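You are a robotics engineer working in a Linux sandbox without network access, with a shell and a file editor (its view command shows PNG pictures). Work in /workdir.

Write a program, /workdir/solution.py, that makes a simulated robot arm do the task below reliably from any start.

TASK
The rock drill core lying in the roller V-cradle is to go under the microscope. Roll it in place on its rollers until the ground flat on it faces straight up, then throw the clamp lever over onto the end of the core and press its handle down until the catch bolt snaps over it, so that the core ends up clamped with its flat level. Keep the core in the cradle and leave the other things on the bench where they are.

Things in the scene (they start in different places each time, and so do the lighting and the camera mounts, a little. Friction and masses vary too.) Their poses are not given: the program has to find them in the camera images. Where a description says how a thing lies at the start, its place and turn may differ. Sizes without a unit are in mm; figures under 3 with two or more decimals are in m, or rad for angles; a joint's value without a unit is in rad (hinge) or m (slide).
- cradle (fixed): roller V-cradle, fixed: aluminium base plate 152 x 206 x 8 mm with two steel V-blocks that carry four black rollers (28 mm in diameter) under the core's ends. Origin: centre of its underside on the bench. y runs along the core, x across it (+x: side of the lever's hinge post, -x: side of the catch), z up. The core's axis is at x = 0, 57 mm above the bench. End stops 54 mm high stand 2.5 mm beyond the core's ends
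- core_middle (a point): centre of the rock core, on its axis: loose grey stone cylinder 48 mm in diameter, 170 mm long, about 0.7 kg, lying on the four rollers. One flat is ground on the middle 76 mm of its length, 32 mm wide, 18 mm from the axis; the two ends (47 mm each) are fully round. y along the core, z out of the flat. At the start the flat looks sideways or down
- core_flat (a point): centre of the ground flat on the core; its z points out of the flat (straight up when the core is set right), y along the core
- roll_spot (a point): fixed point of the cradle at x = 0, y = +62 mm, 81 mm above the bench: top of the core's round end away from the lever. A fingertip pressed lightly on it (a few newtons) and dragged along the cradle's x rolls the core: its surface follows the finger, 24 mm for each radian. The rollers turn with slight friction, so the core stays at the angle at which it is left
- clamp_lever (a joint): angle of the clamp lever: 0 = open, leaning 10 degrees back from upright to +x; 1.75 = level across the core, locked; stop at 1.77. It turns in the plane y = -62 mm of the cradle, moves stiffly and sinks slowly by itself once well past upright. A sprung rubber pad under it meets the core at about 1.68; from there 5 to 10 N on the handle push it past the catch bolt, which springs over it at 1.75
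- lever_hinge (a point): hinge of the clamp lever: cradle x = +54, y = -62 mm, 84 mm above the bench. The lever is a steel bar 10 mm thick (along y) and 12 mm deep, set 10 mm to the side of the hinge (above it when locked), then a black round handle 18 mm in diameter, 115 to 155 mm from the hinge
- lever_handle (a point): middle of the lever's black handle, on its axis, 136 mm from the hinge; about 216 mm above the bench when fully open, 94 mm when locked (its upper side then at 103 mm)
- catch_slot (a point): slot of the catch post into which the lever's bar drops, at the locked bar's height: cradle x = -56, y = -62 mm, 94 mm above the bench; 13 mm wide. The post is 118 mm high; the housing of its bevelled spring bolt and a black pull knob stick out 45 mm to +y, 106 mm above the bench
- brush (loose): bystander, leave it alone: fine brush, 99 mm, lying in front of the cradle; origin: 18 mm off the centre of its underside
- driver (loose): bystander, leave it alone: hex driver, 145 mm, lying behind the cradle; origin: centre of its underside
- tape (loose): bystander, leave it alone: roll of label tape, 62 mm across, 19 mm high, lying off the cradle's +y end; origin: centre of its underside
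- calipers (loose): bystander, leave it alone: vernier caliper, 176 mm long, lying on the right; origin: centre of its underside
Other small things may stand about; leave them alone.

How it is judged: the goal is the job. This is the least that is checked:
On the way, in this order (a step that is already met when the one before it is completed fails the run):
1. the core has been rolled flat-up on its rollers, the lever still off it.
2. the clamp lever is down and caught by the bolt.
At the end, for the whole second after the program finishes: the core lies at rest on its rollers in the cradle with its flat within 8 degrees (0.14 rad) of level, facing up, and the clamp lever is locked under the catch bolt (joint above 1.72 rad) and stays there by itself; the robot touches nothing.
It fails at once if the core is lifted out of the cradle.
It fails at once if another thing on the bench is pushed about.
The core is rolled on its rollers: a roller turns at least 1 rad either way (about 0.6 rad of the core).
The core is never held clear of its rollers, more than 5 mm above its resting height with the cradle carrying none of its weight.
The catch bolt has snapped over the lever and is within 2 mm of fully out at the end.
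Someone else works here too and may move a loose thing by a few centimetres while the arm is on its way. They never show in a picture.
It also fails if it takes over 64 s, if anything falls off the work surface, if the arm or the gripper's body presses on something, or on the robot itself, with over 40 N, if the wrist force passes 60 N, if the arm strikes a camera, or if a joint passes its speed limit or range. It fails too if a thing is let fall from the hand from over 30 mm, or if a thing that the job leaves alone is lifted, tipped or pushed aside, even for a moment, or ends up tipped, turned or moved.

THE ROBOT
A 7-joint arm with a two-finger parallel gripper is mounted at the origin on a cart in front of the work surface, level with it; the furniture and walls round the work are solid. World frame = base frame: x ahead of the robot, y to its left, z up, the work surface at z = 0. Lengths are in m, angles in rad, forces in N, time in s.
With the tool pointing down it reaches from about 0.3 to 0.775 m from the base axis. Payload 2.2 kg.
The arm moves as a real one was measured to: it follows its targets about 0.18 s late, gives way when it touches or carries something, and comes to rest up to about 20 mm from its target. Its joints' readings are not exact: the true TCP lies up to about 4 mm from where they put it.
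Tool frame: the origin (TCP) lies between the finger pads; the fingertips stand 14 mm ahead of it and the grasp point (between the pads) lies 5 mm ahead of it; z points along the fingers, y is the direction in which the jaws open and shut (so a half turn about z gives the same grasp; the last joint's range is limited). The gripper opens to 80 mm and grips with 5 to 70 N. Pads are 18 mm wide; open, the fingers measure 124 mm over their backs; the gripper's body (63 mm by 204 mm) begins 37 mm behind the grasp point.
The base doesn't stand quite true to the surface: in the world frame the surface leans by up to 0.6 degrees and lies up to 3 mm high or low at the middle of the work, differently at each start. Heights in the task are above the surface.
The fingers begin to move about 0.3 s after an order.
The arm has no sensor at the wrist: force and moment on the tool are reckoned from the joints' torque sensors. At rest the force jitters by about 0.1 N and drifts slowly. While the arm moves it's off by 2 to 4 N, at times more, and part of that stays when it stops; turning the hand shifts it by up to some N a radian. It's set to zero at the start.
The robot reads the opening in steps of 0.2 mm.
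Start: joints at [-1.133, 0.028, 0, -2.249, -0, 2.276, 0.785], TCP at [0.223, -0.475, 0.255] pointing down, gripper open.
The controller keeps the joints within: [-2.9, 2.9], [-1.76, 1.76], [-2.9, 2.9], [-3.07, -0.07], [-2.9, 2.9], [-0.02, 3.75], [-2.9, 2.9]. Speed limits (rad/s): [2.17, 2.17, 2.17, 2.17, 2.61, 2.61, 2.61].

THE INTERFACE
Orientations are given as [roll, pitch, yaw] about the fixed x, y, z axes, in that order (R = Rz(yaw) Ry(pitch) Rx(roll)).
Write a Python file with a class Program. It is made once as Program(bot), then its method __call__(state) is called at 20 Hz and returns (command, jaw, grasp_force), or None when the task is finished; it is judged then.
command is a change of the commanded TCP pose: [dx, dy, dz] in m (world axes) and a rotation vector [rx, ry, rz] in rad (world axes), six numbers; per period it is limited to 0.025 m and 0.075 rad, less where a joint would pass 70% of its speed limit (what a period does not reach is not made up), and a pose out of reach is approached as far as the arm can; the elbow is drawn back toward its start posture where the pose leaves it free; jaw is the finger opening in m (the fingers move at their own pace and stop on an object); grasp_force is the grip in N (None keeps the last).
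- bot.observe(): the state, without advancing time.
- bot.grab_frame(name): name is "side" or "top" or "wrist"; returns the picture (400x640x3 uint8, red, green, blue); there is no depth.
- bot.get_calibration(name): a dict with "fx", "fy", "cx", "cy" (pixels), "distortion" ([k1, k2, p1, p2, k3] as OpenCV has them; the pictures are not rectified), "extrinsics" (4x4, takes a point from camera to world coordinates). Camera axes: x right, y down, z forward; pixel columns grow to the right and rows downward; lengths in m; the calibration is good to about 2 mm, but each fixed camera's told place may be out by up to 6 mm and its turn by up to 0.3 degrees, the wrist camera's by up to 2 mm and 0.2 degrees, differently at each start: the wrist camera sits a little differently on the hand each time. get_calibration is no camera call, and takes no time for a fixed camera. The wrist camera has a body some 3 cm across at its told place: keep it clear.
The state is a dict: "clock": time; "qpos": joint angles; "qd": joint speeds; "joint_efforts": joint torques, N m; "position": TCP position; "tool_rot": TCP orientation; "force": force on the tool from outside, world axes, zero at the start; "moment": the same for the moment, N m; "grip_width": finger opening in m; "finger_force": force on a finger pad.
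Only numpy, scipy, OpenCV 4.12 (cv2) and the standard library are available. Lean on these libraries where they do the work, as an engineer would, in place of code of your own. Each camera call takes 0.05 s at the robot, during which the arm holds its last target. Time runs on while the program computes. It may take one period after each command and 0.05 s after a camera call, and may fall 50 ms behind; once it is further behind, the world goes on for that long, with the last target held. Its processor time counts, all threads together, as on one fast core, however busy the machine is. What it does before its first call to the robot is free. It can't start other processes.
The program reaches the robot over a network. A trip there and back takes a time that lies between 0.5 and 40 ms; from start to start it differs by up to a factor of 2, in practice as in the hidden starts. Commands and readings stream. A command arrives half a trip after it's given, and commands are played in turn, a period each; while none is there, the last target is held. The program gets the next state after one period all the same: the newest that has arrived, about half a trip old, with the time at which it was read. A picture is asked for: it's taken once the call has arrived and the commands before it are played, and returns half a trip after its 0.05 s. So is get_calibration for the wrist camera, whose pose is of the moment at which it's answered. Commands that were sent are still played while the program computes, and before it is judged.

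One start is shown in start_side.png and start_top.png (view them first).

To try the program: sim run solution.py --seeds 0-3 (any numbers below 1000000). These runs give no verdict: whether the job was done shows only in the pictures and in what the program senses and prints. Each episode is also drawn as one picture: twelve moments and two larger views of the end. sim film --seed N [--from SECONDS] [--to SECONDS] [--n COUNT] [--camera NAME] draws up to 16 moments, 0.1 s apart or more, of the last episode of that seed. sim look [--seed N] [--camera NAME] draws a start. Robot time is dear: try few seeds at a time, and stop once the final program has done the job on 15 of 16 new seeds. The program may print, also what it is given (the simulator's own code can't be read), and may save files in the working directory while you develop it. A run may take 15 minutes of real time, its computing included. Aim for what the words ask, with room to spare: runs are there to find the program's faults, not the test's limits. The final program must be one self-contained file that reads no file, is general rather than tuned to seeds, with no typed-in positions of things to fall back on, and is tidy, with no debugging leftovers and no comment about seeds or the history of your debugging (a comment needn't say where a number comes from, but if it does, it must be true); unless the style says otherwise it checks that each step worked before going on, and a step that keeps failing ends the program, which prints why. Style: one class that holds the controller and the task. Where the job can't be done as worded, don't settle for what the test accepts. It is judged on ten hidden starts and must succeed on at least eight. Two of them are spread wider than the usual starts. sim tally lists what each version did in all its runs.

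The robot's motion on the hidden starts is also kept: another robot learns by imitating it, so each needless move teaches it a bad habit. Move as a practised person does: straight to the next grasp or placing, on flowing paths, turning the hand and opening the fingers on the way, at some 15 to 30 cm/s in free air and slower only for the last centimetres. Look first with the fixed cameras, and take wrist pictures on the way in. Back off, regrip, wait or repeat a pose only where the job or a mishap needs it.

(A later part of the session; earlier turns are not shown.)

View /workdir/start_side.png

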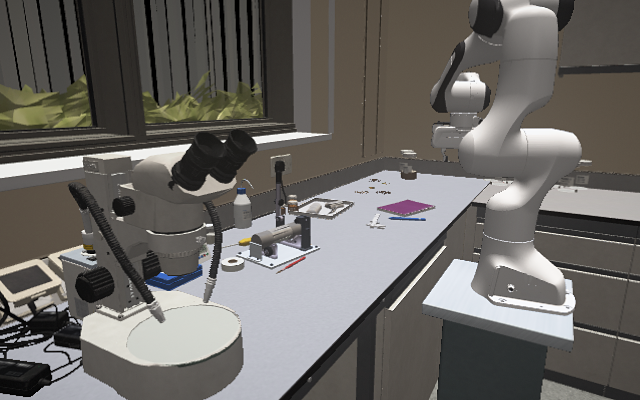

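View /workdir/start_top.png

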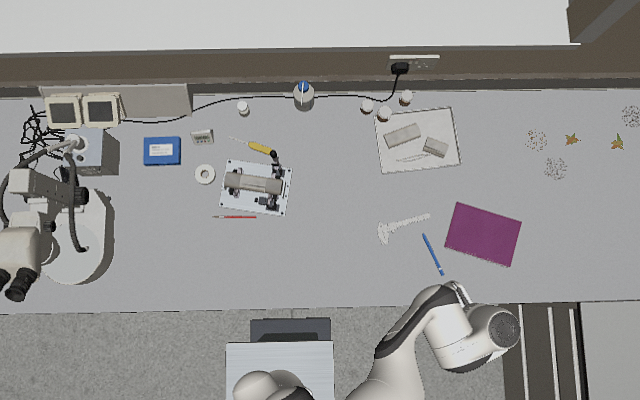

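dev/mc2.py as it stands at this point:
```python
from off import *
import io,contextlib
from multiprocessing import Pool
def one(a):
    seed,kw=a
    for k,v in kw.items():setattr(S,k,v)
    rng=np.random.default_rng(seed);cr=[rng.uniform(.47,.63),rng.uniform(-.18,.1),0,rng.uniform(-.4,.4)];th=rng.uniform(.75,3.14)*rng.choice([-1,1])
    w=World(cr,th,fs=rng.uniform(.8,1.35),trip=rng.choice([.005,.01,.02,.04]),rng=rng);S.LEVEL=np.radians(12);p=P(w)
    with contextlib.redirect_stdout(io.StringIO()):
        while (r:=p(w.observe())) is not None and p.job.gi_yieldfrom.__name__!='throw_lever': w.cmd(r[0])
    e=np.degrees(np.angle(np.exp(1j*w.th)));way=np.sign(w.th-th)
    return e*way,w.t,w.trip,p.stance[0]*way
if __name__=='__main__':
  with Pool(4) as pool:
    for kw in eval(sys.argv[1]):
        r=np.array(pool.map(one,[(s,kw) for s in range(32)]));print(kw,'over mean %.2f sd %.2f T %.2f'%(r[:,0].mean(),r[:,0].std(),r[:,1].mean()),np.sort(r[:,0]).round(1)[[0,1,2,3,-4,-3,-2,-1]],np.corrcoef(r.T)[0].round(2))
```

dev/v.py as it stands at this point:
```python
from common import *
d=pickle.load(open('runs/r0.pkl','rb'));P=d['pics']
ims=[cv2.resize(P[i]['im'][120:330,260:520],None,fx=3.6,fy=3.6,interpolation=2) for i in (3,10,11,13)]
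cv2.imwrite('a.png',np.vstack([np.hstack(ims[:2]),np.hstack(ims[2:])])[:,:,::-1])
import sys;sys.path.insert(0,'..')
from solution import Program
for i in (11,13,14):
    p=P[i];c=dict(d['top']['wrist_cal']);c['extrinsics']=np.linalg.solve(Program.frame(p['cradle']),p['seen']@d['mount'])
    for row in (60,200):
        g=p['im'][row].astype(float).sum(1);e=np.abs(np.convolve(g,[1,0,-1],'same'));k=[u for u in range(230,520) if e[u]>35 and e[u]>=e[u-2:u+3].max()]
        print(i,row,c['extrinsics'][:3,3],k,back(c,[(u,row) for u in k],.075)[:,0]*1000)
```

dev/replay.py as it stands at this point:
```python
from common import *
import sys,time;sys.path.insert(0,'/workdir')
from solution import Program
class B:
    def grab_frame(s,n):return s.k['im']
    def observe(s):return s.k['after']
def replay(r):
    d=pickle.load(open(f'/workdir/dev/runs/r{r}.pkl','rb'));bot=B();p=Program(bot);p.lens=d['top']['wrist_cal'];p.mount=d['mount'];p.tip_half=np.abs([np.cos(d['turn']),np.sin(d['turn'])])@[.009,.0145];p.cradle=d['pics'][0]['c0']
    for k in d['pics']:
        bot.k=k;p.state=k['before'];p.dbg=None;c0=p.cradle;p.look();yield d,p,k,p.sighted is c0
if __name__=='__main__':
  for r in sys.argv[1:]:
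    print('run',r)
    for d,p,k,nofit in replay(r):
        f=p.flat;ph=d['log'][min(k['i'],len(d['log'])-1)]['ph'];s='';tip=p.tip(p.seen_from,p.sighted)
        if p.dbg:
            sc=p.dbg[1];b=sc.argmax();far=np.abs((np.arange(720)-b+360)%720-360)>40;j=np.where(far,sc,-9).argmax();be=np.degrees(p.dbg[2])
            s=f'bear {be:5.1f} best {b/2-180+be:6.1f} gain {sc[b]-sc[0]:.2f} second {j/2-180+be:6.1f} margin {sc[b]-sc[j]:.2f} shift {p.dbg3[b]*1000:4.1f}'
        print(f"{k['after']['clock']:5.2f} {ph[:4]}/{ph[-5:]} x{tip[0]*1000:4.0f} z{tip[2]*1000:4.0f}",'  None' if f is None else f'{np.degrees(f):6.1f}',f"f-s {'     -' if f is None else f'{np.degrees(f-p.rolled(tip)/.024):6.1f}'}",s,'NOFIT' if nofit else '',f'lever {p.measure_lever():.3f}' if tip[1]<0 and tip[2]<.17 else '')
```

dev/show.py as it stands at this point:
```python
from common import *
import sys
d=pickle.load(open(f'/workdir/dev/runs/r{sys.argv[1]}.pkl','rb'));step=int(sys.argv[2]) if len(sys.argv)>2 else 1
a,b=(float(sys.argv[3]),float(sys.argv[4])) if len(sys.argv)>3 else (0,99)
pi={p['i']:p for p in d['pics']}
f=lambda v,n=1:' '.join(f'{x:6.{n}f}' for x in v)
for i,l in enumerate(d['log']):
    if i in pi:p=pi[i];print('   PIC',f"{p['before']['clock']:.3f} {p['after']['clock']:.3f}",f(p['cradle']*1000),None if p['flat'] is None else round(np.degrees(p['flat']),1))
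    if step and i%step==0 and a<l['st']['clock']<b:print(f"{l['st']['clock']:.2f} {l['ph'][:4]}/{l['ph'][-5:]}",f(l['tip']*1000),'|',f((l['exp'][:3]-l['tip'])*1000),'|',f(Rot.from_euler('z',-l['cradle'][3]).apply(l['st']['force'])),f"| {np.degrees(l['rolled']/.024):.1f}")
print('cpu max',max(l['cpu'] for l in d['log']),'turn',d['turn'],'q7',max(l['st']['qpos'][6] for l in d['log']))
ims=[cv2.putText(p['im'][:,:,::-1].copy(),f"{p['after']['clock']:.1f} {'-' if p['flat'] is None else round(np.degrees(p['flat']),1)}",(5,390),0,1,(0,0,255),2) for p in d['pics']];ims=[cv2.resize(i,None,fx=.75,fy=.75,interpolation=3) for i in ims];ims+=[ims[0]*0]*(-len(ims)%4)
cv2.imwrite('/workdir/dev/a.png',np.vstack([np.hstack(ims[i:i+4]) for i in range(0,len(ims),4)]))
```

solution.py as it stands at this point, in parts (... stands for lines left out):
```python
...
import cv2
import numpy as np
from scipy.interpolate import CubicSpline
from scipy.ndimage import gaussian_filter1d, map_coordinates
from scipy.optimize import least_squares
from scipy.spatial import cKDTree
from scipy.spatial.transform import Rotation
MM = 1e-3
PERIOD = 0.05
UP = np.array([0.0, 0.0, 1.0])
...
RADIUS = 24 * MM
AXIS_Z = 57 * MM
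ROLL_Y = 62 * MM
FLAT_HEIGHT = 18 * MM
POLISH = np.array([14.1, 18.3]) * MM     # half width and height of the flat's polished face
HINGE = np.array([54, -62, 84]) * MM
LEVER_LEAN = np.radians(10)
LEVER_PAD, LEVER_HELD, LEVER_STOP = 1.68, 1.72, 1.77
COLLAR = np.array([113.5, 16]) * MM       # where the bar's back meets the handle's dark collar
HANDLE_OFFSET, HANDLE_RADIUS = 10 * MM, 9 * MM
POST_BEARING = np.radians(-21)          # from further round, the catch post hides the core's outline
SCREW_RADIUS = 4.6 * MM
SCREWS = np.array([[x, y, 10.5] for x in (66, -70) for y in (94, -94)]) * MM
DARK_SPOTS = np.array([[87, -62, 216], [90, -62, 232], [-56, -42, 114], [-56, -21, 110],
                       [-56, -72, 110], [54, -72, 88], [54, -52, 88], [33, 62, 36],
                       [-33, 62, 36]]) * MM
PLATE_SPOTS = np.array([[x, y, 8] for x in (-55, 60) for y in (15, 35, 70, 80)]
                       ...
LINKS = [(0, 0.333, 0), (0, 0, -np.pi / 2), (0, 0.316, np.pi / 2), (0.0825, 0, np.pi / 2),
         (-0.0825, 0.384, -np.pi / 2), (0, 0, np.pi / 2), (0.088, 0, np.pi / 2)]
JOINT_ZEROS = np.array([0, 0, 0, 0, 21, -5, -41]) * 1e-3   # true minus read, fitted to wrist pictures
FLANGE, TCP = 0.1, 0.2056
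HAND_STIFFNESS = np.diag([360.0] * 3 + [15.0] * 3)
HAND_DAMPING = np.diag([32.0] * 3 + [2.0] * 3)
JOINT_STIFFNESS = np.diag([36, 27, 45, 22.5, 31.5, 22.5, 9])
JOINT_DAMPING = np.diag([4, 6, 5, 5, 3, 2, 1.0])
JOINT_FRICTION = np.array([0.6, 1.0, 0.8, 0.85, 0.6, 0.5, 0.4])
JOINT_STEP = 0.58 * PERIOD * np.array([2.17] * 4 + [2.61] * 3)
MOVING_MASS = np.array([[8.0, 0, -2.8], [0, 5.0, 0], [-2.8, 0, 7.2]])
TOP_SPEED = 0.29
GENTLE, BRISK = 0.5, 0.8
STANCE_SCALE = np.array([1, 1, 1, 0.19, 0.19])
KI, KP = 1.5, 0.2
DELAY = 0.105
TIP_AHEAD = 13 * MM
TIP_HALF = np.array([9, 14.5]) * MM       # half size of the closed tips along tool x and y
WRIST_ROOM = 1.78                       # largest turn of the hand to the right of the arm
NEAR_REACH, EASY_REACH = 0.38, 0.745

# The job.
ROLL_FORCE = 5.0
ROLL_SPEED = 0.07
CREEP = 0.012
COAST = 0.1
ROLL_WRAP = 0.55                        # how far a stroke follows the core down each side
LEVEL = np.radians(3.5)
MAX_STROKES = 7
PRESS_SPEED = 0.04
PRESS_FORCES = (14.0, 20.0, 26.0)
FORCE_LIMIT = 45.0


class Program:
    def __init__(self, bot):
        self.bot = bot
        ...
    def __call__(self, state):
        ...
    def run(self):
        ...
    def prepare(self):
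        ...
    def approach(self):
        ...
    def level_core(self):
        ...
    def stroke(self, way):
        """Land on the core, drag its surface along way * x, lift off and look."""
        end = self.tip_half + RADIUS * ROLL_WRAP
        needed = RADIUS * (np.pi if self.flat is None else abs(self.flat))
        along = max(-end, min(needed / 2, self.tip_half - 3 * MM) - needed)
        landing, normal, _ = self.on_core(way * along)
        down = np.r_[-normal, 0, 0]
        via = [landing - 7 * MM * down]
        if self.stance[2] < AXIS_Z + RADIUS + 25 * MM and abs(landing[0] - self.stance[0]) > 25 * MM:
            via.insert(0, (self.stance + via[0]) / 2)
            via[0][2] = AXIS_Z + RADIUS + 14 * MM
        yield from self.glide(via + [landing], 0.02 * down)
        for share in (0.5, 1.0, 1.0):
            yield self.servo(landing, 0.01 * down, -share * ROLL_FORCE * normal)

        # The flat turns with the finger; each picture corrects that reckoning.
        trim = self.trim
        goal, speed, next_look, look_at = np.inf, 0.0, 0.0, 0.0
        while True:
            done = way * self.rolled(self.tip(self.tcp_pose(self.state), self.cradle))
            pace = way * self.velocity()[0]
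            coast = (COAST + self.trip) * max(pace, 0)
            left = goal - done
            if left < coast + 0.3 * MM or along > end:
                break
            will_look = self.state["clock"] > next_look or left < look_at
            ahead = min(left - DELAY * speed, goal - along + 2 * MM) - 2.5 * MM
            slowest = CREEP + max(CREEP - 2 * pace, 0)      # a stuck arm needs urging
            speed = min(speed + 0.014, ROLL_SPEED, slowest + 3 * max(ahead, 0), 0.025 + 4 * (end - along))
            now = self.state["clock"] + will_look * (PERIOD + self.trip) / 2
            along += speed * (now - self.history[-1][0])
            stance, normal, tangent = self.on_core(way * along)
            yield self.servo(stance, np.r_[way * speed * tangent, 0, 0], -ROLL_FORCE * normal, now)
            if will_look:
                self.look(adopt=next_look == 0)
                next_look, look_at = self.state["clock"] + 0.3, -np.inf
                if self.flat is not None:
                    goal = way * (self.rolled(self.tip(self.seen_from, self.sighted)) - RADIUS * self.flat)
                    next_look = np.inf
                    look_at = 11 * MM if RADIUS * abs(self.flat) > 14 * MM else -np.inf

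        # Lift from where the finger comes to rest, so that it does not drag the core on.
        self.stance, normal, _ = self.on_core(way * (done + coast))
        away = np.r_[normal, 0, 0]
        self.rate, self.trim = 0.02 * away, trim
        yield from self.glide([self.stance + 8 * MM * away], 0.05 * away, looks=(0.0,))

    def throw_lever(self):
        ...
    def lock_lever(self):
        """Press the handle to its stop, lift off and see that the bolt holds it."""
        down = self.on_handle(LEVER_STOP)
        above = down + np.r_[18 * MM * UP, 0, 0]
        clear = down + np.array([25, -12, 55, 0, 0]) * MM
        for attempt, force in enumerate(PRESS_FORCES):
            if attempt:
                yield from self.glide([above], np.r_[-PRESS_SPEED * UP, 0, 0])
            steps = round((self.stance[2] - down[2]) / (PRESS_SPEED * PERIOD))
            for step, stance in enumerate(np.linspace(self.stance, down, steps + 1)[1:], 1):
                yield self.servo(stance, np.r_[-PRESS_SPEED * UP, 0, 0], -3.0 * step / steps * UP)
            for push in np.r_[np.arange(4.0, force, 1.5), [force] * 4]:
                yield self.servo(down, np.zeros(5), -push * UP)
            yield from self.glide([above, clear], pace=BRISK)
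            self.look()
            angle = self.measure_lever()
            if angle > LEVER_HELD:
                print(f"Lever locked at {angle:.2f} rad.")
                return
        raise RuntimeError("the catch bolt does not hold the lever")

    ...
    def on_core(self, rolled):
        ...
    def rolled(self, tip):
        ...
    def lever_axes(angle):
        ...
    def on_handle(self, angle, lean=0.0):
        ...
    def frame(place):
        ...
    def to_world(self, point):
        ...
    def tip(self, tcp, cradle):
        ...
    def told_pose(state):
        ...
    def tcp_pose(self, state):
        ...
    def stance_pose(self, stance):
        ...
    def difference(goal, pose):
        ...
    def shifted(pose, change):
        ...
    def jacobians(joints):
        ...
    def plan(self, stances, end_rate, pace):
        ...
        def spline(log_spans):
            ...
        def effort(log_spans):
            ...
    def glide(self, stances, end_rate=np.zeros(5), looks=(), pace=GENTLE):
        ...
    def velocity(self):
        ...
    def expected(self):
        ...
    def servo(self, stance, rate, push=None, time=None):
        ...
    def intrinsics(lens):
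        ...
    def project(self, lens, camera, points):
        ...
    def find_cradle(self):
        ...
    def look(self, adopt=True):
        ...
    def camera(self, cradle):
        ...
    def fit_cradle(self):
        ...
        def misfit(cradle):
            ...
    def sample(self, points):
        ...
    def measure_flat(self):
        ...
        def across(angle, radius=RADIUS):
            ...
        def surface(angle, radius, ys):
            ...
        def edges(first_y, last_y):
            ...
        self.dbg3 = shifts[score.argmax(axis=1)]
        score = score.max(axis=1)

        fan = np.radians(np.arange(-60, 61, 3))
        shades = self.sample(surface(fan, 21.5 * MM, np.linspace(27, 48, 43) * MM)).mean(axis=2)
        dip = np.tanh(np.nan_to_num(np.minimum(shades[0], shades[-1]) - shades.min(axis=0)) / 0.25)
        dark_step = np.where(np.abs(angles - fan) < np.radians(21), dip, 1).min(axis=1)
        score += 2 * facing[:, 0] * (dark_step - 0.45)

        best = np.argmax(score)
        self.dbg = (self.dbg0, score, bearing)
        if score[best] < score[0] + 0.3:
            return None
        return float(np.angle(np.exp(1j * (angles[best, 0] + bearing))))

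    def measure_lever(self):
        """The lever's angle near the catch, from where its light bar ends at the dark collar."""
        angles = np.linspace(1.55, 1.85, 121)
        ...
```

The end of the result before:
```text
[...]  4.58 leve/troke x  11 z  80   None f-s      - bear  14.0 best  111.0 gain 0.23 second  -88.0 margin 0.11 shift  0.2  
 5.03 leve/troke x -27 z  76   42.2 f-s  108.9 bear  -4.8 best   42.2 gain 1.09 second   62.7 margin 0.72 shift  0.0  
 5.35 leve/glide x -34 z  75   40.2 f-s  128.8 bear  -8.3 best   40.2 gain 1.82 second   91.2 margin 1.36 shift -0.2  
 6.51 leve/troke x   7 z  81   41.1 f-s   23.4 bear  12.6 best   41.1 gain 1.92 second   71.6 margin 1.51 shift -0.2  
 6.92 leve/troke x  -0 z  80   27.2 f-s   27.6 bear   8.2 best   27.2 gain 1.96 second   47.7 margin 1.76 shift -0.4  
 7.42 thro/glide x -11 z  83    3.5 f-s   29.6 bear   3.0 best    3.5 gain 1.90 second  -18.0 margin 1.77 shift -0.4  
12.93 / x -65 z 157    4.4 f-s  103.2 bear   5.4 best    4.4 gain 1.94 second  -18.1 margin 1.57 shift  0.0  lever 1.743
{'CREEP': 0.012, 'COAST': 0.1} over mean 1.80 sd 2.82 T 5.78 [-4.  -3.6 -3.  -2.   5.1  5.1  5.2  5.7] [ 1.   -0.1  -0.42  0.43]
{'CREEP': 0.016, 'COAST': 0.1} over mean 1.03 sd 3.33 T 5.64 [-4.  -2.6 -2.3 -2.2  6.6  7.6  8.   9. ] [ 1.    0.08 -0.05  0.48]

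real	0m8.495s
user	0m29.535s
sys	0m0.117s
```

```bash
cd /workdir/dev; export OMP_NUM_THREADS=1; cat > v.py <<'E'
from mc2 import *
n=0
for seed in range(32):
    rng=np.random.default_rng(seed);cr=[rng.uniform(.47,.63),rng.uniform(-.18,.1),0,rng.uniform(-.4,.4)];th=rng.uniform(.75,3.14)*rng.choice([-1,1])
    w=World(cr,th,fs=rng.uniform(.8,1.35),trip=rng.choice([.005,.01,.02,.04]),rng=rng);S.LEVEL=np.radians(12);p=P(w);L=[]
    with contextlib.redirect_stdout(io.StringIO()):
        while (r:=p(w.observe())) is not None and p.job.gi_yieldfrom.__name__!='throw_lever':
            g=p.job.gi_yieldfrom.gi_yieldfrom;w.cmd(r[0]);l=w.log[-1];L.append(f'{w.t:.2f} {g.gi_yieldfrom is None} ref {p.stance[0]*1e3:.1f} {p.stance[2]*1e3:.1f} x {l[1][0]*1e3:.1f} {l[1][2]*1e3:.1f} F{l[5]:.1f} th {np.degrees(l[6]):.1f} v {l[7]*1e3:.0f}')
    e=np.degrees(np.angle(np.exp(1j*w.th)));print(seed,round(e*np.sign(w.th-th),1),w.trip,round(p.stance[0]*1e3),round(w.dz*1e3,1))
    if abs(e)>3.9 and n<4:n+=1;print('\n'.join(L[-19:]))
E
python v.py
```

```text
0 -0.9 0.04 11 0.4
1 5.7 0.01 -8 1.3
7.12 True ref 5.6 81.0 x 7.5 80.8 F4.4 th -324.0 v 6
7.23 True ref 3.4 81.0 x 7.5 80.7 F6.4 th -324.0 v 6
7.28 True ref 1.3 81.0 x 7.0 80.7 F6.0 th -325.2 v 16
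7.33 True ref -0.5 81.0 x 5.9 80.7 F6.5 th -327.7 v 30
7.38 True ref -2.1 81.0 x 4.2 80.7 F6.9 th -331.9 v 43
7.43 True ref -3.4 81.0 x 2.1 80.7 F6.0 th -336.9 v 38
7.48 True ref -5.2 81.0 x 0.2 80.7 F5.9 th -341.3 v 36
7.59 True ref -6.4 81.0 x -3.1 80.7 F6.3 th -349.4 v 27
7.64 True ref -7.1 81.0 x -4.3 80.7 F6.1 th -352.3 v 22
7.69 True ref -7.7 81.0 x -5.3 80.7 F6.0 th -354.5 v 15
7.74 True ref -8.3 81.0 x -5.8 80.7 F6.2 th -355.8 v 10
7.79 True ref -8.9 81.0 x -6.2 80.7 F6.6 th -356.6 v 4
7.84 True ref -9.7 81.0 x -6.3 80.7 F6.7 th -357.0 v 3
7.89 True ref -10.7 81.0 x -6.4 80.7 F6.8 th -357.3 v 5
7.94 True ref -11.5 81.0 x -6.8 80.6 F7.1 th -358.2 v 14
7.99 False ref -8.4 82.4 x -7.8 80.7 F7.0 th -360.6 v 27
8.04 False ref -8.4 84.6 x -9.2 80.7 F6.1 th -363.8 v 27
8.09 False ref -8.4 87.1 x -10.1 81.1 F0.0 th -365.7 v 25
8.14 False ref -8.4 90.2 x -10.2 82.5 F0.0 th -365.7 v 38
2 4.8 0.02 16 -1.2
3.58 True ref -3.3 81.0 x -6.1 80.8 F4.9 th -51.1 v 12
3.63 True ref -0.8 81.0 x -5.2 80.8 F4.3 th -48.8 v 35
3.68 True ref 1.7 81.0 x -2.9 80.8 F4.6 th -43.3 v 56
3.73 True ref 3.8 81.0 x -0.1 80.7 F5.4 th -36.7 v 51
3.78 True ref 5.7 81.0 x 2.4 80.7 F5.5 th -30.8 v 49
3.83 True ref 7.2 81.0 x 4.7 80.7 F5.2 th -25.3 v 42
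3.88 True ref 9.4 81.0 x 6.6 80.7 F5.5 th -20.6 v 36
4.00 True ref 10.7 81.0 x 10.3 80.7 F5.1 th -11.9 v 27
4.05 True ref 11.5 81.0 x 11.5 80.7 F5.3 th -8.9 v 22
4.10 True ref 12.1 81.0 x 12.5 80.7 F5.5 th -6.6 v 14
4.15 True ref 12.7 81.0 x 13.0 80.7 F5.4 th -5.3 v 9
4.20 True ref 13.3 81.0 x 13.3 80.8 F4.9 th -4.7 v 2
4.25 True ref 14.3 81.0 x 13.3 80.8 F4.9 th -4.6 v 0
4.30 True ref 15.5 81.0 x 13.3 80.8 F4.7 th -4.6 v 1
4.35 True ref 16.6 80.9 x 13.6 80.8 F4.1 th -4.1 v 16
4.40 False ref 15.3 82.4 x 14.7 80.8 F4.9 th -1.4 v 33
4.45 False ref 15.4 84.6 x 16.1 80.7 F5.5 th 2.1 v 30
4.50 False ref 15.5 87.0 x 17.2 80.8 F1.9 th 4.6 v 8
4.55 False ref 15.6 90.2 x 17.3 80.9 F0.0 th 4.8 v 8
3 4.5 0.005 -13 -0.1
6.34 True ref 10.5 81.0 x 20.3 80.0 F6.4 th -285.3 v 50
6.39 True ref 7.0 81.0 x 17.4 80.5 F6.5 th -292.3 v 69
6.44 True ref 3.8 81.0 x 13.3 80.7 F5.8 th -302.3 v 98
6.49 True ref 1.0 81.0 x 8.4 80.7 F6.0 th -313.9 v 92
6.54 True ref -1.2 81.0 x 4.0 80.7 F5.7 th -324.4 v 80
6.59 True ref -2.9 81.0 x 0.4 80.7 F5.5 th -333.1 v 64
6.64 True ref -4.2 81.0 x -2.5 80.7 F5.5 th -339.9 v 48
6.69 True ref -5.9 81.0 x -4.5 80.7 F5.6 th -344.8 v 35
6.79 True ref -6.8 81.0 x -7.2 80.7 F5.8 th -351.2 v 18
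6.84 True ref -7.4 81.0 x -7.9 80.7 F5.7 th -353.0 v 11
6.89 True ref -8.0 81.0 x -8.3 80.7 F5.8 th -353.7 v 1
6.94 True ref -9.1 81.0 x -8.3 80.7 F5.9 th -353.8 v 0
6.99 True ref -10.3 81.0 x -8.3 80.7 F6.3 th -353.8 v 2
7.04 True ref -11.3 81.0 x -8.7 80.6 F7.3 th -354.8 v 18
7.09 True ref -11.9 81.0 x -9.9 80.7 F6.4 th -357.6 v 29
7.14 False ref -12.9 82.4 x -11.3 80.7 F5.8 th -361.0 v 28
7.19 False ref -12.9 84.6 x -12.4 80.7 F5.5 th -363.7 v 15
7.24 False ref -12.9 87.1 x -12.8 81.2 F0.0 th -364.5 v 20
7.29 False ref -12.9 90.2 x -12.5 82.6 F0.0 th -364.5 v 40
4 5.1 0.02 17 1.2
4.03 True ref -2.8 81.0 x -5.0 80.7 F5.9 th -48.7 v 7
4.08 True ref -0.4 81.0 x -4.2 80.7 F5.7 th -46.8 v 31
4.13 True ref 1.9 81.0 x -2.1 80.7 F5.4 th -41.7 v 56
4.18 True ref 4.0 81.0 x 0.7 80.7 F6.5 th -35.1 v 49
4.23 True ref 5.7 81.0 x 3.0 80.7 F6.5 th -29.5 v 48
4.28 True ref 7.2 81.0 x 5.3 80.7 F6.2 th -24.0 v 42
4.33 True ref 9.3 81.0 x 7.2 80.7 F6.6 th -19.5 v 35
4.45 True ref 10.6 81.0 x 10.8 80.7 F6.4 th -11.0 v 25
4.50 True ref 11.3 81.0 x 11.9 80.7 F6.6 th -8.2 v 21
4.55 True ref 11.9 81.0 x 12.8 80.7 F6.8 th -6.1 v 12
4.60 True ref 12.5 81.0 x 13.2 80.7 F6.6 th -5.1 v 7
4.65 True ref 13.1 81.0 x 13.4 80.7 F6.3 th -4.7 v 1
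4.70 True ref 14.2 81.0 x 13.4 80.7 F6.3 th -4.7 v 0
4.75 True ref 15.4 81.0 x 13.5 80.7 F6.1 th -4.6 v 1
4.80 True ref 16.5 80.9 x 13.8 80.7 F5.6 th -3.8 v 18
4.85 False ref 16.1 82.4 x 15.1 80.7 F5.9 th -0.8 v 29
4.90 False ref 16.2 84.5 x 16.4 80.6 F6.5 th 2.5 v 27
4.95 False ref 16.4 87.0 x 17.4 80.7 F2.2 th 4.9 v 8
5.00 False ref 16.5 90.2 x 17.5 80.9 F0.0 th 5.1 v 10
5 3.1 0.005 -9 -0.4
6 -3.6 0.04 12 0.7
7 3.4 0.01 15 -2.0
8 5.2 0.04 -36 -0.2
9 -3.0 0.02 5 1.4
10 -1.0 0.02 -8 0.8
11 4.7 0.005 12 -1.7
12 2.5 0.01 -11 0.7
13 3.3 0.005 16 0.5
14 -2.0 0.02 -9 1.0
15 4.0 0.02 15 0.9
16 1.3 0.02 13 1.5
17 2.6 0.005 14 -0.3
18 0.0 0.04 -7 0.6
19 3.0 0.01 14 1.1
20 -0.0 0.01 -14 -1.6
21 5.1 0.02 19 -0.3
22 3.1 0.01 -13 1.4
23 4.5 0.02 14 -1.2
24 -1.5 0.02 -10 1.5
25 0.1 0.005 11 2.0
26 3.9 0.04 -30 0.5
27 -4.0 0.04 13 -2.0
28 3.2 0.005 14 1.5
29 2.3 0.005 -7 -0.4
30 -1.8 0.04 -15 -0.7
31 0.2 0.02 22 -1.8
```

```bash
cd /workdir; python - <<'E'
s=open('solution.py').read()
def rep(a,b):
    global s
    assert a in s,a
    s=s.replace(a,b)
rep("coast = (COAST + self.trip) * max(pace, 0)","coast = (COAST + TRIPF * self.trip) * (MIX * max(pace, 0) + (1 - MIX) * speed)")
rep("left < coast + 0.3 * MM","left < coast + BAND")
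rep("goal - along + 2 * MM) - 2.5 * MM","goal - along + 2 * MM) - MARGIN")
rep("slowest = CREEP + max(CREEP - 2 * pace, 0)      # a stuck arm needs urging\n","slowest = CREEP\n")
rep("slowest + 3 * max","slowest + GAIN * max")
rep("COAST = 0.1","COAST = 0.1\nTRIPF, MIX, BAND, MARGIN, GAIN = 1, 1, 0.0003, 0.0025, 3")
rep("score += 2 * facing[:, 0] * (dark_step - 0.45)","score += 2 * (np.abs(angles[:, 0]) < np.radians(72)) * (dark_step - 0.45)")
rep("score[0] + 0.3:","score[0] + 0.5:")
open('solution.py','w').write(s)
E
cd dev; export OMP_NUM_THREADS=1; sed -i 's/range(32)/range(48)/' mc2.py; python mc2.py "[dict(CREEP=c,COAST=.12,MIX=m,GAIN=g,MARGIN=mg,TRIPF=1) for c in (.012,.018,.025) for m in (1,.5) for g,mg in ((3,.0025),(2,.004))]"
```

```text
{'CREEP': 0.012, 'COAST': 0.12, 'MIX': 1, 'GAIN': 3, 'MARGIN': 0.0025, 'TRIPF': 1} over mean -0.28 sd 3.56 T 5.98 [-8.8 -8.  -7.6 -6.3  3.6  4.1  5.2  9.5] [ 1.    0.03 -0.3   0.6 ]
{'CREEP': 0.012, 'COAST': 0.12, 'MIX': 1, 'GAIN': 2, 'MARGIN': 0.004, 'TRIPF': 1} over mean 1.36 sd 1.78 T 6.30 [-4.8 -0.8 -0.5 -0.5  3.   3.2  3.6  9.5] [1.   0.13 0.11 0.49]
{'CREEP': 0.012, 'COAST': 0.12, 'MIX': 0.5, 'GAIN': 3, 'MARGIN': 0.0025, 'TRIPF': 1} over mean 0.34 sd 2.42 T 6.02 [-4.  -3.6 -2.6 -2.5  3.5  3.9  5.2  9.5] [ 1.   -0.13 -0.3   0.7 ]
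{'CREEP': 0.012, 'COAST': 0.12, 'MIX': 0.5, 'GAIN': 2, 'MARGIN': 0.004, 'TRIPF': 1} over mean 1.48 sd 1.64 T 6.31 [-1.7 -1.1 -0.5 -0.5  3.1  3.2  3.6  9.5] [ 1.   -0.14  0.17  0.54]
{'CREEP': 0.018, 'COAST': 0.12, 'MIX': 1, 'GAIN': 3, 'MARGIN': 0.0025, 'TRIPF': 1} over mean -1.79 sd 3.08 T 5.75 [-7.6 -7.5 -7.3 -6.7  1.8  2.8  2.9  9.5] [ 1.    0.05 -0.11  0.41]
{'CREEP': 0.018, 'COAST': 0.12, 'MIX': 1, 'GAIN': 2, 'MARGIN': 0.004, 'TRIPF': 1} over mean -0.34 sd 2.16 T 5.95 [-3.6 -3.2 -3.1 -3.1  1.9  1.9  4.1  9.5] [ 1.   -0.1  -0.23  0.73]
{'CREEP': 0.018, 'COAST': 0.12, 'MIX': 0.5, 'GAIN': 3, 'MARGIN': 0.0025, 'TRIPF': 1} over mean 0.49 sd 2.82 T 5.79 [-4.3 -2.6 -2.5 -2.2  4.1  5.6  9.5 11.5] [1.   0.01 0.42 0.61]
{'CREEP': 0.018, 'COAST': 0.12, 'MIX': 0.5, 'GAIN': 2, 'MARGIN': 0.004, 'TRIPF': 1} over mean -0.18 sd 1.85 T 5.96 [-3.9 -2.6 -2.1 -1.7  1.1  1.8  4.   9.5] [ 1.   -0.03 -0.08  0.76]
{'CREEP': 0.025, 'COAST': 0.12, 'MIX': 1, 'GAIN': 3, 'MARGIN': 0.0025, 'TRIPF': 1} over mean -1.35 sd 3.53 T 5.67 [-7.5 -6.8 -6.3 -6.2  3.5  3.7  6.7  9.5] [ 1.    0.15 -0.04  0.43]
{'CREEP': 0.025, 'COAST': 0.12, 'MIX': 1, 'GAIN': 2, 'MARGIN': 0.004, 'TRIPF': 1} over mean 0.40 sd 2.61 T 5.79 [-5.2 -3.  -2.7 -2.5  4.6  4.8  6.3  9.5] [1.   0.07 0.32 0.56]
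{'CREEP': 0.025, 'COAST': 0.12, 'MIX': 0.5, 'GAIN': 3, 'MARGIN': 0.0025, 'TRIPF': 1} over mean 1.54 sd 3.21 T 5.70 [-7.3 -4.2 -3.2 -2.3  6.8  6.9  7.4  9.5] [1.   0.1  0.28 0.44]
{'CREEP': 0.025, 'COAST': 0.12, 'MIX': 0.5, 'GAIN': 2, 'MARGIN': 0.004, 'TRIPF': 1} over mean 0.56 sd 2.54 T 5.80 [-7.  -2.6 -2.2 -1.7  4.5  4.8  6.3  9.5] [1.   0.03 0.35 0.6 ]
```

```bash
cd /workdir; sed -i 's/^CREEP = 0.012/CREEP = 0.015/; s/^COAST = 0.1$/COAST = 0.125/; s/= 1, 1, 0.0003, 0.0025, 3/= 1, 0.5, 0.0003, 0.004, 2/; s/pace = way \* self.velocity()\[0\]/pace = way * self.velocity() @ tangent/; s/landing, normal, _ = self.on_core/landing, normal, tangent = self.on_core/' solution.py; cd dev; export OMP_NUM_THREADS=1; sed -i 's/range(32)/range(48)/; s/abs(e)>3.9/abs(e)>3.2/;s/L\[-19:\]/L[-30:]/' v.py; python v.py | awk 'NF==5{printf "%s | ", $0; next}{print}'
```

```text
0 -2.5 0.04 11 0.4 | 1 -0.3 0.01 -8 1.3 | 2 -1.1 0.02 16 -1.2 | 3 1.1 0.005 -11 -0.1 | 4 -1.0 0.02 16 1.2 | 5 -0.1 0.005 -9 -0.4 | 6 1.1 0.04 12 0.7 | 7 -0.5 0.01 14 -2.0 | 8 2.0 0.04 -34 -0.2 | 9 -2.9 0.02 2 1.4 | 10 -3.0 0.02 -7 0.8 | 11 -0.7 0.005 10 -1.7 | 12 0.0 0.01 -11 0.7 | 13 1.2 0.005 15 0.5 | 14 -1.0 0.02 -9 1.0 | 15 -1.1 0.02 14 0.9 | 16 0.3 0.02 12 1.5 | 17 -1.2 0.005 13 -0.3 | 18 -1.0 0.04 -7 0.6 | 19 1.1 0.01 13 1.1 | 20 -0.6 0.01 -14 -1.6 | 21 -0.9 0.02 17 -0.3 | 22 -1.2 0.01 -13 1.4 | 23 2.3 0.02 15 -1.2 | 24 -2.5 0.02 -10 1.5 | 25 0.1 0.005 10 2.0 | 26 0.1 0.04 -29 0.5 | 27 0.3 0.04 13 -2.0 | 28 -0.4 0.005 12 1.5 | 29 1.7 0.005 -8 -0.4 | 30 -3.0 0.04 -13 -0.7 | 31 -0.3 0.02 23 -1.8 | 32 -2.1 0.02 -6 1.9 | 33 -1.9 0.02 -6 1.0 | 34 -0.5 0.01 -14 1.5 | 35 -1.1 0.005 -7 -0.2 | 36 1.2 0.02 -8 0.1 | 37 -0.7 0.01 -13 1.9 | 38 -1.5 0.04 -11 1.3 | 39 -0.3 0.02 -8 -1.4 | 40 -1.7 0.02 15 -0.1 | 41 -2.0 0.04 -8 0.0 | 42 -1.3 0.005 -12 1.0 | 43 -0.5 0.02 -9 1.0 | 44 0.1 0.005 -7 -1.3 | 45 9.5 0.02 -41 1.2 | 3.41 False ref 27.9 91.3 x 27.2 96.8 F0.0 th 154.1 v 124
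3.46 False ref 29.7 88.1 x 29.9 91.5 F0.0 th 154.1 v 111
3.51 False ref 30.6 85.1 x 31.8 86.6 F0.0 th 154.1 v 97
3.56 False ref 30.6 82.6 x 32.9 82.3 F0.0 th 154.1 v 82
3.61 False ref 29.6 80.6 x 33.3 78.6 F0.0 th 154.1 v 69
3.66 False ref 28.3 78.9 x 32.8 75.5 F0.0 th 154.1 v 55
3.71 False ref 27.2 77.7 x 32.1 73.3 F0.5 th 154.1 v 30
3.76 True ref 27.0 77.5 x 32.6 72.7 F1.4 th 156.0 v 16
3.81 True ref 27.0 77.5 x 32.9 72.4 F0.1 th 157.1 v 10
3.86 True ref 27.0 77.5 x 33.0 72.2 F0.8 th 157.5 v 4
3.91 True ref 26.0 78.1 x 33.0 72.1 F3.4 th 157.6 v 3
4.03 True ref 23.9 79.1 x 32.9 72.0 F5.2 th 157.4 v 5
4.08 True ref 21.9 79.8 x 32.5 72.4 F5.3 th 156.2 v 15
4.13 True ref 19.2 80.5 x 31.9 73.1 F6.0 th 153.9 v 25
4.18 True ref 15.7 81.0 x 30.8 74.2 F6.6 th 150.3 v 39
4.23 True ref 12.2 81.0 x 29.0 75.6 F7.4 th 144.7 v 55
4.28 True ref 8.7 81.0 x 26.5 77.3 F8.0 th 137.4 v 68
4.33 True ref 5.2 81.0 x 23.4 78.9 F7.8 th 128.8 v 75
4.38 True ref -0.7 81.0 x 19.6 80.1 F7.4 th 119.1 v 89
4.50 True ref -6.7 81.0 x 6.5 80.6 F8.5 th 87.6 v 116
4.55 True ref -10.2 81.0 x 1.0 80.6 F8.0 th 74.4 v 102
4.60 True ref -13.7 81.0 x -3.8 80.6 F7.6 th 63.0 v 90
4.65 True ref -17.2 80.9 x -8.2 80.6 F7.9 th 52.6 v 85
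4.70 True ref -20.5 80.2 x -12.4 80.6 F8.1 th 42.6 v 81
4.75 True ref -23.0 79.4 x -16.3 80.5 F7.8 th 33.3 v 76
4.80 True ref -25.0 78.6 x -20.1 80.0 F7.1 th 23.9 v 78
4.85 True ref -27.5 77.2 x -23.5 78.9 F6.8 th 15.0 v 68
4.97 False ref -34.7 74.7 x -29.7 75.2 F5.7 th -2.3 v 60
5.02 False ref -36.5 76.3 x -31.6 73.7 F1.1 th -8.2 v 40
5.07 False ref -39.5 78.9 x -33.1 72.6 F0.0 th -9.5 v 38
46 -2.8 0.04 -10 0.5 | 47 -1.2 0.04 15 -1.2 |
```

```bash
cd /workdir; python - <<'E'
s=open('solution.py').read()
def rep(a,b):
    global s
    assert a in s,a
    s=s.replace(a,b)
rep("(COAST + TRIPF * self.trip) * (MIX * max(pace, 0) + (1 - MIX) * speed)","(COAST + self.trip) * (max(pace, 0) + speed) / 2")
rep("coast + BAND","coast + 0.3 * MM");rep("- MARGIN","- 4 * MM")
rep("            slowest = CREEP\n","");rep("slowest + GAIN * max","CREEP + 2 * max")
rep("COAST = 0.125\nTRIPF, MIX, BAND, MARGIN, GAIN = 1, 0.5, 0.0003, 0.004, 2","COAST = 0.11")
rep("ROLL_WRAP = 0.55                        # how far a stroke follows the core down each side","LANDING_WRAP, LEAVING_WRAP = 0.42, 0.52")
rep("end = self.tip_half + RADIUS * ROLL_WRAP","end = self.tip_half + RADIUS * LEAVING_WRAP")
rep("along = max(-end, min(","along = max(-self.tip_half - RADIUS * LANDING_WRAP, min(")
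rep("self.on_core(way * (done + coast))","self.on_core(way * min(done + coast, end))")
rep("self.sighted)) - RADIUS * self.flat)","self.sighted)) - SLIP * RADIUS * self.flat)")
rep("LEVEL = np.radians(3.5)","SLIP = 1.04\nLEVEL = np.radians(4)")
open('solution.py','w').write(s)
E
cd dev; OMP_NUM_THREADS=1 python mc2.py "[{}]"; cd ..; cat solution.py dev/wrap.txt > dev/logged.py; python - <<'E'
s=open('/workdir/dev/logged.py').read()
s=s.replace("WRIST_ROOM = 1.78","WRIST_ROOM = 0.95").replace("0.38, 0.745","0.44, 0.60").replace("PRESS_FORCES = (14.0,","PRESS_FORCES = (0.1, 14.0,")
s=s.replace("            if attempt:\n","            down = self.on_handle(LEVER_STOP if attempt else 1.66)\n            if attempt:\n").replace("-3.0 * step / steps * UP","-(3.0 if attempt else .1) * step / steps * UP")
s=s.replace("            if angle > LEVER_HELD","            print('angle',angle)\n            if angle > LEVER_HELD")
open('/workdir/dev/logged.py','w').write(s)
E
sim run dev/logged.py --seeds 7; python dev/replay.py 5; python dev/show.py 5 3
```

View /workdir/dev/a.png

```text
{} over mean 0.52 sd 1.96 T 5.97 [-3.1 -2.6 -1.6 -1.4  2.8  3.5  5.9  8.7] [ 1.    0.06 -0.26  0.44]
seed 7: ran (13.78 s)
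  peaks (forces smoothed over 0.04 s; joint_speed as a share of its limit): {'wrist_N': 15.32, 'joint_speed': 0.38}
  printed:
    Flat at -0.1 deg after 1 stroke(s).
    angle 1.6625
    angle 1.735
    Lever locked at 1.74 rad.
    saved 5
seed 7 drawn, picture: /workdir/pics/film_8_7.png
1 run
run 5
 2.06 appr/glide x-130 z 213   None f-s      - bear -11.5 best  109.5 gain 0.00 second -132.0 margin 0.00 shift  0.0  
 2.52 appr/glide x -88 z 193   None f-s      - bear  -2.3 best -121.8 gain 0.00 second -182.3 margin 0.00 shift  0.0  
 3.07 leve/glide x -19 z 143  118.7 f-s  164.2 bear  17.7 best  118.7 gain 0.97 second  -85.8 margin 0.53 shift -0.2  
 4.12 leve/troke x  27 z  75  117.8 f-s   52.5 bear  42.3 best  117.8 gain 1.45 second  149.3 margin 1.40 shift  0.0 NOFIT 
 5.03 leve/troke x -16 z  79   14.6 f-s   51.8 bear  26.6 best   14.6 gain 2.06 second   -9.4 margin 1.82 shift  0.4 NOFIT 
 5.38 thro/glide x -22 z  81   -0.1 f-s   53.2 bear  23.9 best   -0.1 gain 2.09 second  -41.6 margin 1.43 shift  0.2 NOFIT 
10.03 lock/glide x -68 z 154    0.1 f-s  103.6 bear   5.1 best    0.1 gain 2.08 second  -24.9 margin 1.48 shift  0.0  lever 1.663
12.48 / x -66 z 155    0.6 f-s  104.0 bear   5.6 best    0.6 gain 2.08 second  -24.4 margin 1.50 shift  0.0  lever 1.735
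0.06 appr/glide -228.9 -468.5  239.7 |    0.0    0.0    0.0 |   -0.0    0.1   -0.1 | -103.5
0.21 appr/glide -227.8 -467.2  238.6 |   -0.0    0.6    0.8 |   -1.7   -1.2    0.9 | -103.5
0.36 appr/glide -219.2 -455.1  232.4 |   -3.0   -1.1    5.8 |   -1.0   -0.5    0.5 | -103.5
0.51 appr/glide -209.2 -435.8  229.4 |   -3.6   -1.9    6.9 |   -0.4   -0.9    1.1 | -103.5
0.66 appr/glide -199.5 -411.8  230.3 |   -1.6   -0.5    3.4 |   -0.8   -0.8    0.5 | -103.5
0.81 appr/glide -188.5 -382.1  231.0 |    0.6    0.9   -0.1 |   -0.9    0.4    0.4 | -103.5
0.96 appr/glide -176.4 -346.5  229.1 |    1.8    1.1   -1.2 |   -0.1   -0.1    0.6 | -103.5
1.11 appr/glide -165.0 -307.4  226.1 |    2.6    1.3   -0.9 |    1.3   -0.8   -0.6 | -103.5
1.26 appr/glide -155.3 -265.9  223.4 |    2.8    1.3   -0.6 |   -1.6   -0.5    0.0 | -103.5
1.41 appr/glide -148.7 -223.3  221.8 |    2.8    1.5   -0.8 |   -0.8   -1.4   -0.0 | -103.5
1.56 appr/glide -144.2 -180.3  220.7 |    2.5    1.4   -1.2 |   -1.4   -1.0   -0.0 | -103.5
1.71 appr/glide -141.0 -138.2  219.3 |    2.4    1.0   -1.4 |   -1.7   -2.4    0.4 | -103.5
1.86 appr/glide -137.1  -99.0  217.0 |    2.3    1.4   -1.3 |   -0.7    0.8   -0.3 | -103.5
   PIC 2.008 2.058  535.9  -56.6    1.4 -193.1 None
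2.06 appr/glide -127.5  -52.7  211.4 |    1.3    2.2   -0.7 |   -1.9    0.3    0.5 | -103.5
2.21 appr/glide -116.5  -22.4  205.8 |    1.1    1.7   -0.6 |   -2.2    0.2   -1.3 | -103.5
2.36 appr/glide -101.0    0.9  199.1 |    1.8    2.3   -1.7 |   -2.0    0.7   -0.5 | -103.5
   PIC 2.458 2.517  537.2  -56.2    1.4 -196.2 None
2.57 appr/glide  -73.5   25.2  185.1 |    0.6    1.4   -0.9 |   -2.9    2.1    0.7 | -103.5
2.72 appr/glide  -53.2   40.3  172.1 |    0.8   -1.2    0.6 |   -0.2    1.9    1.7 | -103.5
2.87 appr/glide  -34.2   51.4  158.3 |    0.3   -3.4    1.7 |   -0.2    1.7    2.6 | -87.1
   PIC 3.017 3.067  536.3  -56.7    2.3 -193.0 118.7
3.07 leve/glide  -15.8   56.4  138.3 |   -0.2   -0.9    3.3 |   -0.7    0.1    0.8 | -37.6
3.22 leve/glide   -7.9   58.5  126.1 |    2.5    0.2    1.6 |   -1.2    0.4    0.3 | -19.0
3.37 leve/glide    7.5   61.0  115.4 |    0.3   -0.3   -1.6 |   -0.6   -0.2    0.7 | 17.8
3.52 leve/glide   20.4   62.0  101.4 |   -0.4   -0.4   -0.6 |   -0.5   -0.9    2.0 | 48.8
3.67 leve/glide   27.7   61.8   87.6 |    0.3    0.2    2.2 |   -1.9    0.1    0.7 | 67.1
3.82 leve/glide   27.5   61.3   78.3 |    0.7    0.7    3.7 |   -0.7   -1.0   -1.1 | 66.7
3.97 leve/troke   27.9   61.5   76.3 |   -1.6    0.5    2.6 |   -1.3   -0.2   -0.1 | 67.7
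   PIC 4.067 4.117  536.3  -56.7    2.3 -193.0 117.8
4.17 leve/troke   26.7   61.6   75.5 |   -1.9    0.4    4.0 |    2.8   -0.3    2.0 | 64.5
4.32 leve/troke   21.9   61.6   77.2 |   -3.1    0.4    3.7 |    4.0   -1.4    3.7 | 52.3
4.47 leve/troke   13.2   61.6   80.0 |   -4.8    0.4    1.0 |    4.1    0.1    2.9 | 31.4
4.62 leve/troke    0.8   61.6   80.3 |   -2.3    0.4    0.7 |    2.5    0.5    4.4 | 1.8
4.77 leve/troke   -8.1   61.7   80.3 |   -0.4    0.3    0.7 |    2.2    0.6    4.8 | -19.2
4.92 leve/troke  -13.7   61.7   79.8 |    0.4    0.3    1.2 |    2.6    0.4    5.3 | -32.7
   PIC 4.967 5.025  536.3  -56.7    2.3 -193.0 14.6
5.12 leve/glide  -19.9   61.8   78.2 |    2.5    0.2    2.8 |    1.3    0.5    5.7 | -47.6
5.28 leve/glide  -21.9   62.0   78.8 |   -1.0    0.0    4.4 |    0.2    0.6    0.9 | -52.3
   PIC 5.325 5.375  536.3  -56.7    2.3 -193.0 -0.1
5.47 thro/glide  -23.2   61.8   92.7 |   -1.3    0.5    0.8 |   -0.3    1.4   -1.7 | -55.6
5.62 thro/glide  -19.6   64.6  109.9 |   -1.6   -0.7    0.3 |   -1.5   -0.2   -1.9 | -46.8
5.78 thro/glide  -11.1   68.6  133.2 |   -0.6   -3.2   -0.4 |   -1.1    1.8   -0.3 | -26.4
5.92 thro/glide    4.5   66.9  157.3 |    0.2   -2.5   -0.8 |   -2.4    2.5    0.0 | 10.8
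6.08 thro/glide   27.4   59.3  178.0 |    0.7    0.1   -1.0 |   -3.4    1.8    0.2 | 66.4
6.22 thro/glide   54.3   50.2  193.4 |    1.3   -0.7   -0.1 |   -3.1    2.1   -0.2 | 103.5
6.38 thro/glide   81.3   37.8  203.8 |    1.6   -3.0    1.5 |   -4.3    2.0    1.1 | 103.5
6.53 thro/glide  103.8   18.3  210.9 |    1.5   -3.0    2.3 |   -1.9    2.5    1.3 | 103.5
6.67 thro/glide  118.4   -7.3  215.3 |    0.7   -1.2    1.8 |   -0.2    3.6    1.8 | 103.5
6.83 thro/glide  124.9  -33.5  217.8 |   -0.2    0.7    0.6 |   -1.7    1.6    0.8 | 103.5
6.97 thro/glide  125.4  -54.0  218.1 |   -1.6    1.7   -0.0 |   -2.5    0.4    0.8 | 103.5
7.12 thro/glide  120.5  -63.2  217.6 |   -2.4    1.4   -0.0 |   -1.6   -0.1    0.7 | 103.5
7.28 thro/glide  110.3  -62.6  217.6 |   -2.7    0.5   -0.1 |   -0.7    0.7    0.7 | 103.5
7.42 thro/glide   94.1  -62.3  221.1 |   -2.3    0.7   -1.0 |   -1.0    1.9    0.7 | 103.5
7.58 thro/glide   73.7  -62.2  226.1 |   -1.5    0.5   -1.8 |   -0.7    1.0    0.7 | 103.5
7.72 thro/glide   51.0  -62.2  228.3 |   -1.2    0.2   -1.8 |   -1.2    1.8    1.5 | 103.5
7.88 thro/glide   27.1  -62.4  225.1 |   -1.4    0.3   -1.3 |   -0.2    1.5    1.6 | 65.5
8.03 thro/glide    2.9  -62.9  217.2 |   -1.6    0.8   -1.1 |   -0.1    0.9    0.8 | 6.9
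8.18 thro/glide  -20.4  -63.2  205.5 |   -1.1    1.2   -1.5 |   -1.8   -0.4   -0.6 | -48.8
8.32 thro/glide  -41.0  -63.0  190.6 |   -0.7    1.0   -2.0 |   -1.0   -1.3    1.4 | -103.5
8.47 thro/glide  -58.1  -62.9  174.0 |   -0.3    0.9   -2.8 |   -0.9   -0.4    1.8 | -103.5
8.62 thro/glide  -70.5  -62.9  155.5 |   -0.7    0.9   -2.5 |   -1.7   -0.5    1.7 | -103.5
8.78 thro/glide  -79.6  -63.0  137.2 |   -0.3    1.0   -0.8 |   -1.2   -0.4    1.3 | -103.5
8.93 lock/lever  -84.6  -63.1  123.7 |    0.4    1.1    0.4 |   -2.4    1.1    1.0 | -103.5
9.07 lock/lever  -85.9  -62.8  117.5 |    0.4    0.8    0.3 |   -1.7    2.3    0.7 | -103.5
9.22 lock/lever  -86.9  -62.3  113.7 |    0.9    0.3    2.1 |   -1.5    2.0    0.7 | -103.5
9.38 lock/glide  -87.0  -61.8  113.7 |    0.3   -0.1    2.1 |   -1.8    1.3    0.1 | -103.5
9.53 lock/glide  -90.3  -62.4  116.4 |    0.9   -0.2    3.1 |   -4.7    1.9   -1.3 | -103.5
9.68 lock/glide  -83.1  -67.1  129.8 |   -0.4    1.1    0.8 |   -3.6    1.7    0.0 | -103.5
9.82 lock/glide  -74.3  -71.9  144.2 |    0.9    1.5   -0.5 |   -3.3    0.6   -0.1 | -103.5
   PIC 9.975 10.033  536.6  -56.9    1.5 -190.7 0.1
10.03 lock/glide  -67.5  -74.2  155.1 |    3.0    0.3   -1.0 |   -1.9    1.5    0.9 | -103.5
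10.18 lock/glide  -68.9  -72.6  153.6 |    2.3   -0.3   -1.8 |   -2.0    0.4    0.8 | -103.5
10.33 lock/glide  -74.4  -68.3  145.6 |    1.3   -1.5   -1.5 |   -1.1    0.1    1.1 | -103.5
10.48 lock/glide  -81.5  -64.3  133.8 |    0.5   -1.8    0.1 |   -2.4    2.3    1.1 | -103.5
10.63 lock/glide  -86.9  -62.0  122.9 |   -0.4   -1.0    0.7 |   -1.8    1.7    0.7 | -103.5
10.78 lock/lever  -88.2  -62.1  115.9 |   -1.3    0.1    0.2 |   -2.2    1.1    1.9 | -103.5
10.93 lock/lever  -89.5  -63.1  109.6 |    0.1    1.1    0.4 |   -1.4    3.0    3.4 | -103.5
11.08 lock/lever  -90.5  -63.0  103.2 |    1.0    1.0    0.6 |   -2.8    2.5    4.3 | -103.5
11.23 lock/lever  -90.8  -62.9   98.2 |    1.4    0.9    1.0 |  -11.9    2.6   20.9 | -103.5
11.38 lock/lever  -91.3  -62.8   98.5 |    1.9    0.8    0.7 |    1.5    0.8    6.0 | -103.5
11.53 lock/lever  -91.4  -62.8   98.3 |    1.9    0.8    0.9 |    0.8    0.6   10.5 | -103.5
11.68 lock/glide  -91.4  -62.8   98.2 |    2.0    0.8    1.0 |    0.9    0.3   12.4 | -103.5
11.83 lock/glide  -91.0  -62.8   99.0 |    1.0    1.1    3.0 |   -0.9    0.2    1.6 | -103.5
11.98 lock/glide  -88.6  -63.0  111.1 |   -1.1    1.2    4.1 |   -1.2    0.9   -3.2 | -103.5
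12.13 lock/glide  -79.3  -65.4  132.7 |   -3.5    0.2   -1.1 |   -1.1    1.4   -1.2 | -103.5
12.28 lock/glide  -70.2  -69.9  148.9 |   -2.0   -0.3   -3.1 |   -0.1    1.1   -0.8 | -103.5
   PIC 12.433 12.483  536.5  -56.9    1.4 -189.9 0.6
12.48 /  -66.3  -73.1  155.4 |    1.7   -0.8   -1.3 |   -2.0    0.6   -0.6 | -103.5
cpu max 0.03000239199999999 turn -0.7488335977146295 q7 1.8892350668445144
```

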